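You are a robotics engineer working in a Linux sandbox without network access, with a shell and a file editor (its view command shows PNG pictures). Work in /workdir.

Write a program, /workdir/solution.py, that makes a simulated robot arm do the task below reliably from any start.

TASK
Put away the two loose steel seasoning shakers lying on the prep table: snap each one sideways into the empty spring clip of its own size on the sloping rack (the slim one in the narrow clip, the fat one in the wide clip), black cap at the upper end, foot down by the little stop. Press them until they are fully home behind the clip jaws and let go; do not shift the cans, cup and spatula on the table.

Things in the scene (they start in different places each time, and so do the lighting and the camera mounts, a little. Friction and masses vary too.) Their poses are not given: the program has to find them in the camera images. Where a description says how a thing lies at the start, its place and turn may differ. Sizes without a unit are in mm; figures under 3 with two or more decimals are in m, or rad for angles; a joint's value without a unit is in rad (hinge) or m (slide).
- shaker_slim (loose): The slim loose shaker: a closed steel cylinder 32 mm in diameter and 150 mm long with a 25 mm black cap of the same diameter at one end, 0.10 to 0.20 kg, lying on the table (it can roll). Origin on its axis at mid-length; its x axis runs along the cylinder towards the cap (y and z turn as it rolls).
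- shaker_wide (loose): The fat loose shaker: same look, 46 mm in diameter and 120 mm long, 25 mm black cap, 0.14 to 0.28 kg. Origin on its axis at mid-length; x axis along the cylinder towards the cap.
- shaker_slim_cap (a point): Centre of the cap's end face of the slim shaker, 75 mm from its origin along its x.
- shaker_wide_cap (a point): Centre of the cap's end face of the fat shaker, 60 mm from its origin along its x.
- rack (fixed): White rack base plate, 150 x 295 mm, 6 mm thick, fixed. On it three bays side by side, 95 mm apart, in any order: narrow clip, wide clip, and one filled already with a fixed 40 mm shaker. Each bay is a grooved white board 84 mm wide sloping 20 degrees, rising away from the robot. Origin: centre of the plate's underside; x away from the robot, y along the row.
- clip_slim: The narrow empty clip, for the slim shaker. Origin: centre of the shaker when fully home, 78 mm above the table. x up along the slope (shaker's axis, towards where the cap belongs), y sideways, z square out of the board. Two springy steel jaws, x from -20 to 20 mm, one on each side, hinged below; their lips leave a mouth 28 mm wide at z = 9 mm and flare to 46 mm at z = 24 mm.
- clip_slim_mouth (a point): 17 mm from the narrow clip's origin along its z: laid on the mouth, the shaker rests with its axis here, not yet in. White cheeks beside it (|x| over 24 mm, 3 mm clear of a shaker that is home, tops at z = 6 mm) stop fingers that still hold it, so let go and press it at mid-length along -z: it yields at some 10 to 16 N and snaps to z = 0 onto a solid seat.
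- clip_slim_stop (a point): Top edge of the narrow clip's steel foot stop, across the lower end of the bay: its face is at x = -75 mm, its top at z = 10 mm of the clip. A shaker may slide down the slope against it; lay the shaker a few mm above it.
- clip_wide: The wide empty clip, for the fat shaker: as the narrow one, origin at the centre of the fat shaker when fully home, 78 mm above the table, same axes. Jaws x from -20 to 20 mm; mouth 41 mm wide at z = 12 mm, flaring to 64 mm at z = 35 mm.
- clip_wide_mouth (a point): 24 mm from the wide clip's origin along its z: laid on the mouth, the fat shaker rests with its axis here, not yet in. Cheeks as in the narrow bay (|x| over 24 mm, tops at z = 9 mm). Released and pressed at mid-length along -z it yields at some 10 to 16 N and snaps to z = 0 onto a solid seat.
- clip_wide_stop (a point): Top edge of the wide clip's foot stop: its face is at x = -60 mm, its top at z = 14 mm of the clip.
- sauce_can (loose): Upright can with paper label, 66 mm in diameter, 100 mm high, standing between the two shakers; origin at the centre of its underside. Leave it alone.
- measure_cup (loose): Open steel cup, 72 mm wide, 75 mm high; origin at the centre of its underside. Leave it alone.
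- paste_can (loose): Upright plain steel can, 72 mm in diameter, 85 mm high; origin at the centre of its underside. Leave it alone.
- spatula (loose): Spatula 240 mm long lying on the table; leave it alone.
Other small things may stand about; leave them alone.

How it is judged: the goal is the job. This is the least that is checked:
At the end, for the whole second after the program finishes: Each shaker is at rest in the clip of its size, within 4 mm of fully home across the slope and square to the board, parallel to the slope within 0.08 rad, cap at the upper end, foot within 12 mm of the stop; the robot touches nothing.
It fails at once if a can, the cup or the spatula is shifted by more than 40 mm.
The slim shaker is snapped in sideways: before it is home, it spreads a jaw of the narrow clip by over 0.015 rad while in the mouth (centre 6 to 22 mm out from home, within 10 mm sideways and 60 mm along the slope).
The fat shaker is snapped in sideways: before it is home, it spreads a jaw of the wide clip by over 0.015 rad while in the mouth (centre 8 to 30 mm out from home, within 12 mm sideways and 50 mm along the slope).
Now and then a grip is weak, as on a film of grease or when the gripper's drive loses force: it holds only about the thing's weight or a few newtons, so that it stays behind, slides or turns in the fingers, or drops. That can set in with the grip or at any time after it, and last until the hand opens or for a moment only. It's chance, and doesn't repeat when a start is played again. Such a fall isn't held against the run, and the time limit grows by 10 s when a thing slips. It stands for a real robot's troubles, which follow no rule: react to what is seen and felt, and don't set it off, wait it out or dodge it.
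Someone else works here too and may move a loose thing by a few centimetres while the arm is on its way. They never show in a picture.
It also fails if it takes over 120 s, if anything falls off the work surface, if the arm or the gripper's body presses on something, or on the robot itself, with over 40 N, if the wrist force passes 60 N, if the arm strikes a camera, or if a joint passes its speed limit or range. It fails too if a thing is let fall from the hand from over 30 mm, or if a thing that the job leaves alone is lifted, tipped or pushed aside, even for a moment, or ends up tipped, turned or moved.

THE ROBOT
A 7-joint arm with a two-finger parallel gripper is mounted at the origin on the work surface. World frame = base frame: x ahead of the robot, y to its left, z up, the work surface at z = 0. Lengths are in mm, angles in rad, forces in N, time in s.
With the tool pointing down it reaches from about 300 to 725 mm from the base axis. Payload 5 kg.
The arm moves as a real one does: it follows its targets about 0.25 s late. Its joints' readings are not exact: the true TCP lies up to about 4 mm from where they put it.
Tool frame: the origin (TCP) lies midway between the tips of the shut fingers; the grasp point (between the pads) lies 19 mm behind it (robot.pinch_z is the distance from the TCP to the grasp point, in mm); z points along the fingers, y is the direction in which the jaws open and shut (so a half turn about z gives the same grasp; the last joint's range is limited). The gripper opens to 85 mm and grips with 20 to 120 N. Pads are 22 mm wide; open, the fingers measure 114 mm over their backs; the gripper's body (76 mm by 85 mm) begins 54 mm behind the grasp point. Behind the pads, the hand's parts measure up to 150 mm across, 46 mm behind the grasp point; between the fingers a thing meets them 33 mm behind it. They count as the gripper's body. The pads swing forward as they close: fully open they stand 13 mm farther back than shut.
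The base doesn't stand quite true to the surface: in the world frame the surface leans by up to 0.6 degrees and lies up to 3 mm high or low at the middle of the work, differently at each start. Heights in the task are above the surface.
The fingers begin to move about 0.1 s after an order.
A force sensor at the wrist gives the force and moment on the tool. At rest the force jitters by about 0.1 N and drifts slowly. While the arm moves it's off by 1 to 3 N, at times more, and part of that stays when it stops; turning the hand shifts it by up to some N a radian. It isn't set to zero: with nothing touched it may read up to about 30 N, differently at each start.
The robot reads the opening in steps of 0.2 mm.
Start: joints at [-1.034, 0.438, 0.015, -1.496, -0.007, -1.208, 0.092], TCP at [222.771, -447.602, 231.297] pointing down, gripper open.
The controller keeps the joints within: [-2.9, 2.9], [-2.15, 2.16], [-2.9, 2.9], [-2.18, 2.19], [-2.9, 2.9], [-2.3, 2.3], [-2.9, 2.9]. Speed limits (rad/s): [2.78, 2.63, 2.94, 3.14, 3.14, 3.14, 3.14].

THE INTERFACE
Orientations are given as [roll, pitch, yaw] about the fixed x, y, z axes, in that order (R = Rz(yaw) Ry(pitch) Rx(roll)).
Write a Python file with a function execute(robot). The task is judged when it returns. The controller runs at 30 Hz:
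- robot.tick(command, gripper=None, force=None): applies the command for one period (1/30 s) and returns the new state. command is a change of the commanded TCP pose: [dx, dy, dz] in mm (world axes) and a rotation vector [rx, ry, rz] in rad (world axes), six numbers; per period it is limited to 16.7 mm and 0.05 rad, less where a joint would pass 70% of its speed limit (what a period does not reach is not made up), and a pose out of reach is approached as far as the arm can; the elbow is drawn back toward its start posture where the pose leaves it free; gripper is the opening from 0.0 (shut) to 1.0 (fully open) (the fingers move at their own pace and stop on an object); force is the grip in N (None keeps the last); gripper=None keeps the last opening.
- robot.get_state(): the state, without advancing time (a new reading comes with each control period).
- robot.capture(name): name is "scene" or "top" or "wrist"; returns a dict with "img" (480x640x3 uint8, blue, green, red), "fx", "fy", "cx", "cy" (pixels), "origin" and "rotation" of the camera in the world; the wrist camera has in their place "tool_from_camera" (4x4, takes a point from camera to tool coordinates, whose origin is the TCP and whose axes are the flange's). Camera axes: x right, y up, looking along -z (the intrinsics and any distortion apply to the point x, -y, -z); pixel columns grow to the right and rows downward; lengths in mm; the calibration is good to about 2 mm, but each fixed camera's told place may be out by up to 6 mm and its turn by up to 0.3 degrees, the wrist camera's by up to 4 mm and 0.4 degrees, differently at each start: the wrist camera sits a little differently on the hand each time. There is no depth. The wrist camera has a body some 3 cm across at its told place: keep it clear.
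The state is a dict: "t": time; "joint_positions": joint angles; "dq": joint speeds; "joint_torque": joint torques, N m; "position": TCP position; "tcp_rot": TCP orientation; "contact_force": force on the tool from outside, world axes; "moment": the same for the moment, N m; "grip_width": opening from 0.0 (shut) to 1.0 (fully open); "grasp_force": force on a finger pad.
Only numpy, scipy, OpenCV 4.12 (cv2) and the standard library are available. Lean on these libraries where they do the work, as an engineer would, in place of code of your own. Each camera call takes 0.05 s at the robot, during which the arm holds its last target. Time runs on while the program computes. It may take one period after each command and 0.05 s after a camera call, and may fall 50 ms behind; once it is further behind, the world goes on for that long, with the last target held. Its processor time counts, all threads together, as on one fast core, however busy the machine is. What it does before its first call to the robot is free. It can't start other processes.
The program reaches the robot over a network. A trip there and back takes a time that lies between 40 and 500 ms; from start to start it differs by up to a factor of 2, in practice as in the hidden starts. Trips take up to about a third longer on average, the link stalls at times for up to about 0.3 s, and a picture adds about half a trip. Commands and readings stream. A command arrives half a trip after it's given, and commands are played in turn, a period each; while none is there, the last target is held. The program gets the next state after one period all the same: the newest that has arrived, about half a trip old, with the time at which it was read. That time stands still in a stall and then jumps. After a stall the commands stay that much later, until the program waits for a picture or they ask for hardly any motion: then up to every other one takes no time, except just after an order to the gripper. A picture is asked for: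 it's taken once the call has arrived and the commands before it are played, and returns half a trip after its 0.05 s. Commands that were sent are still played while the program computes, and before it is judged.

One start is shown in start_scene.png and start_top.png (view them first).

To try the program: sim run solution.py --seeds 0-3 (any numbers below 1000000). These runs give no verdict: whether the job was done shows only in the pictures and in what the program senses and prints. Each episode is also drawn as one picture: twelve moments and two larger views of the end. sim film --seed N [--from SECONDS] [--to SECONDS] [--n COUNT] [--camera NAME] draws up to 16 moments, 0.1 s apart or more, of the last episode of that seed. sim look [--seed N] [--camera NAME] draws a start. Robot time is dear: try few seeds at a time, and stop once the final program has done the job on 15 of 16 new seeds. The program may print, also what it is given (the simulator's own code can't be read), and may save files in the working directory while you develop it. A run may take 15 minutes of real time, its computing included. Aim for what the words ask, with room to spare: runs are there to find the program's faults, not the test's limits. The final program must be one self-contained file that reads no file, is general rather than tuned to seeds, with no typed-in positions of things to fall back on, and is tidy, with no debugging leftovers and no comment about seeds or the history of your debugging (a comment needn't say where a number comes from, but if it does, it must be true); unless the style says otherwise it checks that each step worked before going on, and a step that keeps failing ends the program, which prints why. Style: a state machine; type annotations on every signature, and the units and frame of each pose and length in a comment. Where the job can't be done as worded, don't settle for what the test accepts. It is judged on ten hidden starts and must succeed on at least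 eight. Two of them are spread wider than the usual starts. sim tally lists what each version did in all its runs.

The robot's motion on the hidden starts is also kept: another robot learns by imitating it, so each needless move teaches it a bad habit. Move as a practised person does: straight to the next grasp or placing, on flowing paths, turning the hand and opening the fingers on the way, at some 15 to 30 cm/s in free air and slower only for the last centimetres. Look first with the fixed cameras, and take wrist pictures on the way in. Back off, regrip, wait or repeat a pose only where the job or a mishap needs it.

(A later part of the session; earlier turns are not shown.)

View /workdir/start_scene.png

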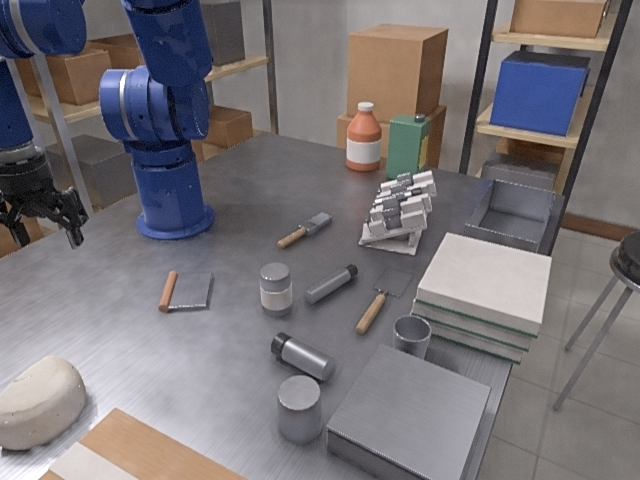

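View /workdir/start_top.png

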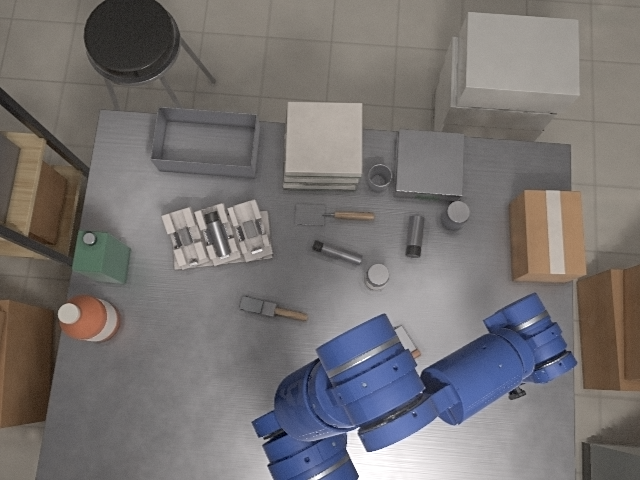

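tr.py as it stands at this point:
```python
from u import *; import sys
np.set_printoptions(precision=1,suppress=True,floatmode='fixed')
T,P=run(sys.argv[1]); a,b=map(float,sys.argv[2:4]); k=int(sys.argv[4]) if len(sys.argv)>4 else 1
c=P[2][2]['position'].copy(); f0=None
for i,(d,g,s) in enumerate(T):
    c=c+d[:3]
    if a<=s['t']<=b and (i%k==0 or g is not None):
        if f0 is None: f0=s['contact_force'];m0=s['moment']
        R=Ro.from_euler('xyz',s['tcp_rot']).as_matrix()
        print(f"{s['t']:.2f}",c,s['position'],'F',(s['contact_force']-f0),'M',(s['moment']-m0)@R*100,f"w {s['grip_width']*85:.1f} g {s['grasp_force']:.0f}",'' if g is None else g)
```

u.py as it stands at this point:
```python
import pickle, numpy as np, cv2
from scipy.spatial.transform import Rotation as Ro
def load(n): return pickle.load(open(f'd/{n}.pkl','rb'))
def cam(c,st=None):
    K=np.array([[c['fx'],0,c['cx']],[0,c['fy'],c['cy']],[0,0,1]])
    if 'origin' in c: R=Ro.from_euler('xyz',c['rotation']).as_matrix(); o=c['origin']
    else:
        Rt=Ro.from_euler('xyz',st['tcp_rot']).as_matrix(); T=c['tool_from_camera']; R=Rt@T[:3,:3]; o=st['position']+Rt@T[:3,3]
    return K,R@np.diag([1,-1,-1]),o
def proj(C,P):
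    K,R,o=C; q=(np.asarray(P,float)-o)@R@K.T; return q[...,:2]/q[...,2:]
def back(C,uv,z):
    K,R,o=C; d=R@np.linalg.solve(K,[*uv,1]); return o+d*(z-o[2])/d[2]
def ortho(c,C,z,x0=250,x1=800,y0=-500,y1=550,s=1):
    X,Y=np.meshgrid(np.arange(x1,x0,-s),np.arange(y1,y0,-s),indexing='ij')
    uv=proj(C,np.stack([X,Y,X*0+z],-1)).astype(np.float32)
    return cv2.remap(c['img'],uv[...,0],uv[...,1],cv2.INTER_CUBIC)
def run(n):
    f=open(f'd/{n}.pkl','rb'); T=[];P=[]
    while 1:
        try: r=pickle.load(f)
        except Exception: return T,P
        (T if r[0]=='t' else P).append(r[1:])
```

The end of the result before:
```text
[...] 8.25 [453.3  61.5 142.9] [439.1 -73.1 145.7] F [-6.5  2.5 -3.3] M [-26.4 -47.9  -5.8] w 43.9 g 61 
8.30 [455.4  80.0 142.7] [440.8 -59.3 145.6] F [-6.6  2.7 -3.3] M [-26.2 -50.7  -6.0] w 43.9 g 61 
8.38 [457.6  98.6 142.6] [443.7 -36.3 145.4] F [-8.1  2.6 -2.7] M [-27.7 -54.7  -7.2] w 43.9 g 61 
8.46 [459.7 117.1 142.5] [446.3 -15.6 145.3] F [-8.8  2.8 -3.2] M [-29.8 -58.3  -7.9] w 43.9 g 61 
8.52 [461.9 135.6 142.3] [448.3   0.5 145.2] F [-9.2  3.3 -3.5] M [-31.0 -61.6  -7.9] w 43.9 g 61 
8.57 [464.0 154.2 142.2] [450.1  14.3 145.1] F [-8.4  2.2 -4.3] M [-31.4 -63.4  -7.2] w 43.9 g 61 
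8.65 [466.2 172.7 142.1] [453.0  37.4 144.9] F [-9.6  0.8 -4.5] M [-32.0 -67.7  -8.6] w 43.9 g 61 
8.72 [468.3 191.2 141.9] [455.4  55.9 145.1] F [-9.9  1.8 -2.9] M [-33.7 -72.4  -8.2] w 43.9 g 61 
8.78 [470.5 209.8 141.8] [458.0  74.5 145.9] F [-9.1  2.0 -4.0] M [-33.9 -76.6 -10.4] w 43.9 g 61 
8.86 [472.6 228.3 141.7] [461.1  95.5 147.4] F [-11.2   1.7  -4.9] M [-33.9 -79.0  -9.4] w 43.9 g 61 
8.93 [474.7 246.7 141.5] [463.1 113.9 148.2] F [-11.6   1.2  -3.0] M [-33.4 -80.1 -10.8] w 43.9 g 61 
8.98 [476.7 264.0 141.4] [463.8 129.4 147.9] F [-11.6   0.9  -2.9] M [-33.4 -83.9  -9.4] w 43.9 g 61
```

```bash
cd /workdir; python3 tr.py r9290 15.0 17 1; echo; python3 tr.py r7291 11.2 21 3; cat > pv.py <<'E'
from u import *; import sys
A=[]
for n in sys.argv[1:]:
    T,P=run(n)
    for k,c,s in P[3:]:
        im=c['img'].copy(); cv2.putText(im,f"{n} {s['t']:.1f}",(5,20),0,.7,(0,255,255),2); A.append(cv2.resize(im,(480,360),interpolation=cv2.INTER_AREA))
while len(A)%4: A.append(A[0]*0)
cv2.imwrite('m.png',np.vstack([np.hstack(A[i:i+4]) for i in range(0,len(A),4)]))
E
python3 pv.py r4868 r1340 r7291 r9290
```

View /workdir/m.png

```text
15.00 [525.1 324.4 110.8] [518.6 320.5 127.1] F [0.0 0.0 0.0] M [0.0 0.0 0.0] w 0.0 g 0 
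15.03 [525.3 324.5 110.1] [519.1 320.8 125.9] F [ 0.1 -0.1  0.3] M [ 0.5  0.6 -0.1] w 0.0 g 0 
15.07 [525.5 324.6 109.4] [519.7 321.1 124.5] F [-0.0  0.2  0.4] M [-0.5  0.3 -1.1] w 0.0 g 0 
15.11 [525.7 324.7 108.9] [520.2 321.4 123.3] F [-4.5 -1.8 10.3] M [  0.7 -16.7  -0.5] w -0.0 g 6 
15.14 [526.0 324.8 108.1] [520.8 321.7 122.3] F [-3.7 -1.2  8.2] M [  0.0 -16.5  -0.9] w -0.0 g 4 
15.18 [526.3 325.0 107.1] [521.3 321.9 121.2] F [-2.9 -1.1  7.9] M [ -0.2 -14.4  -1.5] w -0.0 g 4 
15.21 [526.6 325.1 106.3] [521.8 322.1 120.1] F [-2.6 -1.2  6.9] M [ -0.5 -12.4  -1.1] w -0.0 g 4 
15.24 [526.8 325.2 105.6] [522.2 322.3 119.0] F [-1.7 -0.6  5.7] M [-0.0 -8.9 -1.3] w -0.0 g 3 
15.28 [527.0 325.3 105.0] [522.7 322.6 117.5] F [-1.0 -0.4  4.4] M [-0.8 -0.2 -0.7] w -0.0 g 2 
15.31 [527.2 325.4 104.4] [523.0 322.7 116.6] F [-0.9 -0.3  3.3] M [-1.0  2.8 -1.0] w -0.0 g 2 
15.34 [527.3 325.4 104.0] [523.4 322.9 115.4] F [-0.2 -0.1  1.4] M [-2.3  5.4 -1.2] w -0.0 g 1 
15.38 [527.5 325.5 103.6] [523.7 323.1 114.0] F [ 0.1 -0.1  0.1] M [-0.8  0.7 -0.8] w 0.0 g 0 
15.42 [527.6 325.5 103.2] [523.9 323.3 112.9] F [-0.1 -0.1  0.3] M [-0.3 -0.6 -1.2] w 0.0 g 0 
15.44 [527.7 325.6 102.9] [524.1 323.4 112.1] F [0.2 0.0 0.2] M [-0.8 -0.4 -1.6] w 0.0 g 0 
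15.47 [527.8 325.6 102.7] [524.4 323.6 111.2] F [0.1 0.0 0.0] M [-1.1 -0.9  0.1] w 0.0 g 0 
15.49 [527.8 325.7 102.4] [524.6 323.7 110.8] F [-0.1  0.1  0.2] M [-0.2 -0.4 -1.2] w 0.0 g 0 
15.53 [527.9 325.7 102.2] [524.9 323.9 110.1] F [-0.0  0.0  0.0] M [-0.4 -0.3 -1.2] w 0.0 g 0 
15.57 [528.0 325.7 102.1] [525.5 324.1 109.0] F [ 0.1 -0.2  0.3] M [-0.5 -0.5 -1.2] w 0.0 g 0 
15.61 [528.0 325.7 101.9] [525.8 324.3 108.4] F [ 0.3 -0.0  0.1] M [-1.1  0.5 -0.6] w 0.0 g 0 
15.62 [528.1 325.8 101.8] [526.0 324.4 108.0] F [0.6 0.2 0.2] M [-0.3  0.7 -0.4] w 0.0 g 0 
15.67 [528.1 325.8 101.7] [526.3 324.5 107.2] F [ 0.5  0.1 -0.0] M [-0.6  0.5 -1.8] w 0.0 g 0 
15.70 [528.1 325.8 101.6] [526.6 324.6 106.6] F [0.3 0.2 0.3] M [ 0.2  0.4 -0.7] w 0.0 g 0 
15.73 [528.1 325.8 101.5] [526.8 324.7 106.1] F [0.5 0.3 0.3] M [-1.6  0.6 -0.8] w 0.0 g 0 
15.78 [528.2 325.8 101.4] [527.0 324.8 105.4] F [0.3 0.3 0.0] M [-0.9  0.2 -0.6] w 0.0 g 0 
15.81 [528.2 325.8 101.4] [527.2 324.9 104.9] F [0.1 0.0 0.3] M [-0.0 -0.4 -1.2] w 0.0 g 0 
15.84 [528.2 325.8 101.4] [527.4 325.0 104.6] F [-8.5 -3.5 20.4] M [  2.2 -40.4  -0.8] w -0.0 g 11 
15.88 [527.9 325.7 102.2] [527.6 324.9 104.5] F [-16.4  -7.0  33.4] M [   4.8 -110.1   -0.2] w 0.0 g 19 
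15.91 [527.1 325.4 104.5] [527.8 324.8 104.5] F [-20.7  -8.6  36.1] M [   7.5 -177.5   -1.1] w 0.0 g 21 
15.93 [526.3 325.0 107.1] [527.9 324.7 104.6] F [-21.7  -9.1  36.8] M [   8.7 -195.5   -1.6] w 0.0 g 21 
15.97 [525.9 324.8 108.4] [528.0 324.6 104.5] F [-22.9  -9.5  39.3] M [   9.2 -198.1   -0.5] w 0.0 g 23 
16.01 [525.8 324.7 108.7] [528.0 324.4 104.5] F [-24.4 -10.2  42.9] M [   9.9 -204.7   -1.2] w 0.0 g 25 

11.48 [357.5 316.9 136.1] [357.4 316.7 136.6] F [0.0 0.0 0.0] M [0.0 0.0 0.0] w 29.2 g 59 
11.57 [357.8 317.2 135.0] [357.5 316.6 136.7] F [0.0 0.1 0.1] M [ 0.5 -0.1 -0.1] w 29.2 g 59 
11.69 [359.1 318.8 129.8] [357.6 316.6 136.7] F [0.1 0.2 0.0] M [0.1 0.4 0.4] w 29.2 g 59 
11.78 [361.8 321.9 119.5] [357.6 316.6 136.7] F [0.2 0.1 0.0] M [-0.1 -0.2 -0.1] w 29.2 g 59 
11.90 [365.1 325.5 107.2] [357.6 316.6 136.6] F [0.1 0.0 0.0] M [-0.8  0.7  0.2] w 29.2 g 59 
11.97 [367.9 328.5  96.5] [357.6 316.5 136.3] F [-0.2 -0.4 -0.1] M [-1.9 -5.1  0.0] w 29.2 g 59 
12.08 [370.3 330.4  88.3] [358.8 318.0 134.5] F [-0.0 -0.0  0.6] M [-0.6  1.0 -0.4] w 29.2 g 59 
12.19 [372.0 331.8  82.2] [360.6 320.3 128.5] F [ 0.1 -0.3  1.0] M [-0.5  0.1 -0.1] w 29.2 g 59 
12.29 [373.3 332.7  77.9] [362.6 322.8 118.8] F [-0.0  0.2  0.9] M [-1.2  1.1  0.9] w 29.2 g 59 
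12.39 [374.1 333.4  74.9] [364.5 325.4 107.4] F [0.2 0.6 0.3] M [ 0.5  0.1 -0.3] w 29.2 g 59 
12.46 [374.8 333.9  72.7] [365.8 327.0 100.4] F [ 0.2  0.0 -0.4] M [-0.2 -0.1  0.2] w 29.2 g 59 
12.59 [375.1 334.2  71.4] [368.8 329.4  89.6] F [ 0.1  0.3 -0.4] M [-1.1  0.4 -0.8] w 29.2 g 59 
12.69 [375.2 334.3  71.1] [371.0 330.8  84.1] F [0.1 0.3 0.3] M [-1.0  0.4 -0.7] w 29.2 g 59 
12.79 [375.3 334.3  71.0] [372.9 331.7  80.1] F [0.2 0.1 0.4] M [-1.0  0.5 -0.1] w 29.2 g 59 
12.89 [375.3 334.3  71.0] [374.3 332.4  77.0] F [-6.0  3.5  4.8] M [128.2  -5.6 -19.0] w 29.2 g 60 
12.99 [375.3 334.3  71.0] [375.0 333.4  74.8] F [-3.6 -1.0  9.3] M [24.2 19.6 -6.8] w 29.2 g 60 
13.08 [375.3 334.3  71.0] [375.6 333.5  73.6] F [-4.4 -0.3  8.9] M [ 46.2  17.6 -11.5] w 29.2 g 60 
13.18 [375.3 334.3  71.0] [375.9 333.7  72.8] F [-4.1 -0.2  8.4] M [ 44.9  16.7 -11.3] w 29.2 g 60 
13.28 [375.3 334.3  71.0] [376.1 333.9  72.5] F [-4.3 -0.9  7.8] M [ 38.6   4.3 -10.4] w 29.2 g 60 
13.38 [375.3 334.3  71.0] [376.2 334.0  72.3] F [-4.5 -1.1  7.2] M [ 37.0 -10.2  -8.8] w 29.2 g 60 
13.49 [375.3 334.3  71.0] [376.3 334.1  72.3] F [-5.0 -1.6  6.1] M [ 33.6 -33.0  -8.9] w 29.2 g 60 
13.59 [375.3 334.3  71.0] [376.4 334.2  72.2] F [-5.0 -1.9  4.8] M [ 30.6 -44.0  -9.4] w 29.2 g 60 
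13.68 [375.3 334.3  71.0] [376.5 334.4  72.2] F [-5.3 -2.3  4.5] M [ 28.5 -58.0  -8.5] w 29.2 g 60 
13.79 [375.3 334.3  71.0] [376.7 334.5  72.3] F [-5.5 -2.6  3.6] M [ 24.8 -71.0  -7.0] w 29.2 g 60 
13.88 [375.3 334.3  71.0] [376.8 334.7  72.3] F [-5.5 -2.7  3.0] M [ 21.6 -79.7  -8.1] w 29.2 g 60 
13.99 [375.3 334.3  71.0] [377.0 334.9  72.4] F [-5.3 -2.9  2.4] M [ 18.7 -84.9  -8.4] w 29.2 g 60 
14.08 [375.3 334.3  71.0] [377.2 335.0  72.5] F [-5.3 -2.7  1.9] M [ 17.5 -88.2  -8.5] w 29.2 g 60 
14.18 [375.3 334.3  71.0] [377.3 335.2  72.5] F [-5.8 -3.5  1.7] M [  14.9 -109.7   -8.5] w 29.2 g 60 
14.30 [375.3 334.3  71.0] [377.4 335.2  72.5] F [-6.8 -4.0  2.4] M [  21.8 -120.8  -10.4] w 29.2 g 61 
14.37 [375.3 334.3  71.0] [377.4 335.2  72.5] F [-5.8 -3.4  1.9] M [  18.8 -104.9  -11.0] w 29.2 g 61 
14.49 [375.3 334.3  71.0] [377.4 335.2  72.5] F [-5.8 -3.2  1.8] M [  19.9 -103.1  -10.6] w 29.2 g 61 
14.59 [375.3 334.3  71.0] [377.4 335.2  72.5] F [-5.9 -3.2  1.9] M [  20.7 -102.8  -11.4] w 29.2 g 61 
14.70 [375.3 334.3  71.0] [377.4 335.2  72.5] F [-6.0 -3.2  2.0] M [  20.1 -103.3  -11.2] w 29.2 g 61 
14.80 [375.3 334.3  71.0] [377.4 335.1  72.5] F [-6.0 -3.3  2.0] M [  21.5 -104.6  -11.4] w 29.2 g 61 
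14.90 [375.3 334.3  71.0] [377.4 335.1  72.5] F [-6.2 -3.3  1.9] M [  22.6 -103.9  -11.4] w 29.2 g 61 
14.97 [375.3 334.3  71.0] [377.4 335.1  72.5] F [-6.2 -3.3  2.0] M [  23.6 -104.4  -11.3] w 29.2 g 61 
15.08 [375.3 334.3  71.0] [377.4 335.1  72.5] F [-6.3 -3.2  2.1] M [  23.2 -105.4  -11.5] w 29.2 g 61 
15.20 [375.3 334.3  71.0] [377.4 335.1  72.5] F [-6.1 -3.3  2.0] M [  24.4 -105.2  -12.1] w 29.2 g 61 
15.28 [375.3 334.3  71.0] [377.4 335.1  72.5] F [-6.2 -3.3  2.0] M [  25.0 -105.8  -10.8] w 29.2 g 61 
15.38 [375.3 334.3  71.0] [377.4 335.1  72.5] F [-6.2 -3.3  2.2] M [  24.5 -105.5  -12.9] w 29.2 g 61 
15.47 [375.3 334.3  71.0] [377.4 335.1  72.5] F [-6.4 -3.2  2.2] M [  26.1 -106.0  -12.9] w 29.2 g 61 
15.56 [375.3 334.3  71.0] [377.4 335.1  72.5] F [-6.3 -3.2  2.3] M [  25.9 -106.6  -10.9] w 29.2 g 61 
15.68 [375.3 334.3  71.0] [377.4 335.1  72.5] F [-6.4 -3.3  2.2] M [  27.1 -106.3  -12.7] w 29.2 g 61 
15.77 [375.3 334.3  71.0] [377.4 335.1  72.5] F [-6.3 -3.2  2.3] M [  26.4 -106.5  -12.1] w 29.2 g 61 
15.80 [375.3 334.3  71.0] [377.4 335.1  72.5] F [-6.4 -3.3  2.2] M [  27.5 -105.9  -11.3] w 29.2 g 61 0.5411764705882353
15.87 [375.3 334.3  71.0] [377.4 335.1  72.5] F [-6.4 -3.2  2.2] M [  27.6 -106.8  -12.6] w 29.2 g 61 
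15.99 [375.3 334.3  71.0] [377.4 335.1  72.5] F [-6.5 -3.2  2.2] M [  28.2 -107.2  -11.8] w 29.2 g 61 
16.09 [375.3 334.3  71.0] [377.4 335.1  72.5] F [-6.5 -3.2  2.3] M [  29.6 -106.7  -12.1] w 29.2 g 61 
16.19 [375.3 334.3  71.0] [377.4 335.1  72.5] F [-4.3 -2.0 -0.6] M [ 22.5 -86.0 -11.5] w 29.8 g 47 
16.28 [375.2 334.2  71.1] [377.6 334.9  72.5] F [-3.1 -4.4 -1.3] M [-32.0 -99.2  -7.1] w 42.4 g 3 
16.38 [374.4 333.7  73.8] [377.9 334.7  72.5] F [-3.7 -4.6 -1.9] M [ -28.5 -113.2   -9.9] w 46.0 g 3 
16.48 [371.8 331.9  82.4] [377.8 334.7  72.5] F [-1.5 -3.3 -1.3] M [-33.6 -65.6  -7.0] w 46.0 g 2 
16.59 [368.6 329.7  93.4] [377.5 334.8  72.5] F [-0.7 -1.7  0.9] M [-19.5 -20.6  -4.5] w 46.0 g 1 
16.68 [367.9 329.4 102.5] [377.1 335.1  72.6] F [0.2 0.0 1.7] M [-0.2 16.9  0.5] w 46.0 g 0 
16.73 [368.9 330.2 104.5] [376.8 335.0  72.5] F [0.3 0.1 1.8] M [ 0.2 16.9  0.3] w 46.0 g 0 0.0
16.80 [372.5 333.0 107.3] [375.5 334.1  72.2] F [0.5 0.4 1.4] M [ 0.2 18.0 -0.4] w 46.0 g 0 
16.88 [379.1 338.0 110.4] [373.4 331.8  72.0] F [0.4 0.6 0.7] M [-0.7 15.3 -0.9] w 46.0 g 0 
16.99 [385.4 342.8 113.3] [370.4 329.2  78.6] F [ 0.3 -0.2  1.1] M [-0.4 15.5  0.4] w 46.0 g 0 
17.08 [389.0 345.5 114.9] [369.3 329.4  89.0] F [0.2 0.4 2.1] M [-2.4 15.2 -1.2] w 46.0 g 0 
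17.18 [389.5 346.0 115.2] [370.5 331.6  99.9] F [0.3 0.3 1.5] M [-1.7 15.5  0.2] w 32.8 g 0 
17.29 [389.5 346.0 115.2] [373.8 335.8 106.9] F [ 0.4 -0.3  1.5] M [-1.6 15.7  0.5] w 16.6 g 0 
17.39 [389.5 346.0 115.2] [378.6 340.0 111.7] F [-0.1  0.0  1.4] M [ 1.6 16.0 -0.4] w 1.7 g 0 
17.47 [389.5 346.0 115.2] [383.6 341.8 115.3] F [0.4 0.0 1.6] M [ 0.3 18.1  0.3] w 0.0 g 0 
17.59 [389.5 346.0 115.2] [389.3 342.4 117.5] F [0.6 0.1 1.8] M [-3.6 18.6 -0.3] w 0.0 g 0 
18.10 [389.6 346.0 114.9] [389.8 345.2 115.8] F [ 0.1 -0.0  1.7] M [-0.6 16.3 -0.2] w 0.0 g 0 
18.23 [390.3 346.5 112.7] [389.9 345.2 115.9] F [ 0.3 -0.0  1.7] M [-1.2 16.5 -0.0] w 0.0 g 0 
18.30 [391.3 347.3 108.9] [389.8 345.4 115.9] F [0.4 0.1 1.7] M [-1.1 17.0  0.3] w 0.0 g 0 
18.40 [392.4 348.2 105.1] [389.4 346.0 115.7] F [ 0.2 -0.0  1.7] M [-0.6 16.7  1.0] w 0.0 g 0 
18.50 [393.5 349.0 101.4] [389.4 346.1 115.7] F [0.4 0.0 1.9] M [-0.1 18.3  0.7] w 0.0 g 0 
18.62 [394.5 349.7  98.2] [389.3 345.3 114.0] F [0.4 0.2 2.0] M [-0.6 17.6  0.7] w 0.0 g 0 
18.73 [395.1 350.2  96.1] [388.9 344.5 111.1] F [-0.1 -0.2  1.4] M [-1.9 11.7 -0.4] w 0.0 g 0 
18.81 [395.5 350.5  94.7] [390.4 345.6 108.9] F [0.2 0.2 1.7] M [-0.6 17.8 -0.0] w 0.0 g 0 
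18.93 [395.7 350.7  93.8] [392.2 346.9 105.2] F [0.3 0.1 2.0] M [-1.0 17.5  0.4] w 0.0 g 0 
19.02 [395.9 350.8  93.2] [393.3 347.8 101.9] F [ 0.3 -0.1  1.9] M [-0.7 17.1  0.6] w 0.0 g 0 
19.11 [396.0 350.9  92.8] [394.0 348.5  99.5] F [-0.4 -0.3  3.3] M [-3.4 16.1 -0.3] w 0.0 g 1 
19.21 [396.3 351.1  91.8] [394.8 349.1  97.4] F [-1.0 -1.1  5.1] M [-1.5  6.0  0.3] w -0.0 g 2 
19.32 [397.0 351.6  89.5] [395.3 349.6  95.8] F [-0.2 -0.6  2.6] M [-3.9  8.7  0.6] w 0.0 g 0 
19.39 [397.4 352.0  87.9] [395.5 350.0  95.1] F [ 0.2 -0.1  1.7] M [-1.3 16.5  0.3] w 0.0 g 0 
19.50 [397.7 352.2  86.8] [395.8 350.4  94.3] F [ 0.2 -0.2  1.8] M [-0.4 17.0 -1.0] w 0.0 g 0 
19.62 [397.9 352.4  86.2] [396.2 350.6  93.5] F [ 0.2 -0.1  1.9] M [-1.4 17.8 -0.9] w 0.0 g 0 
19.73 [398.1 352.5  85.7] [396.6 351.0  92.4] F [0.3 0.1 2.0] M [-0.9 17.1  0.1] w 0.0 g 0 
19.82 [398.1 352.5  85.4] [397.0 351.3  90.5] F [ 0.5 -0.2  1.8] M [-0.6 16.9  0.4] w 0.0 g 0
```

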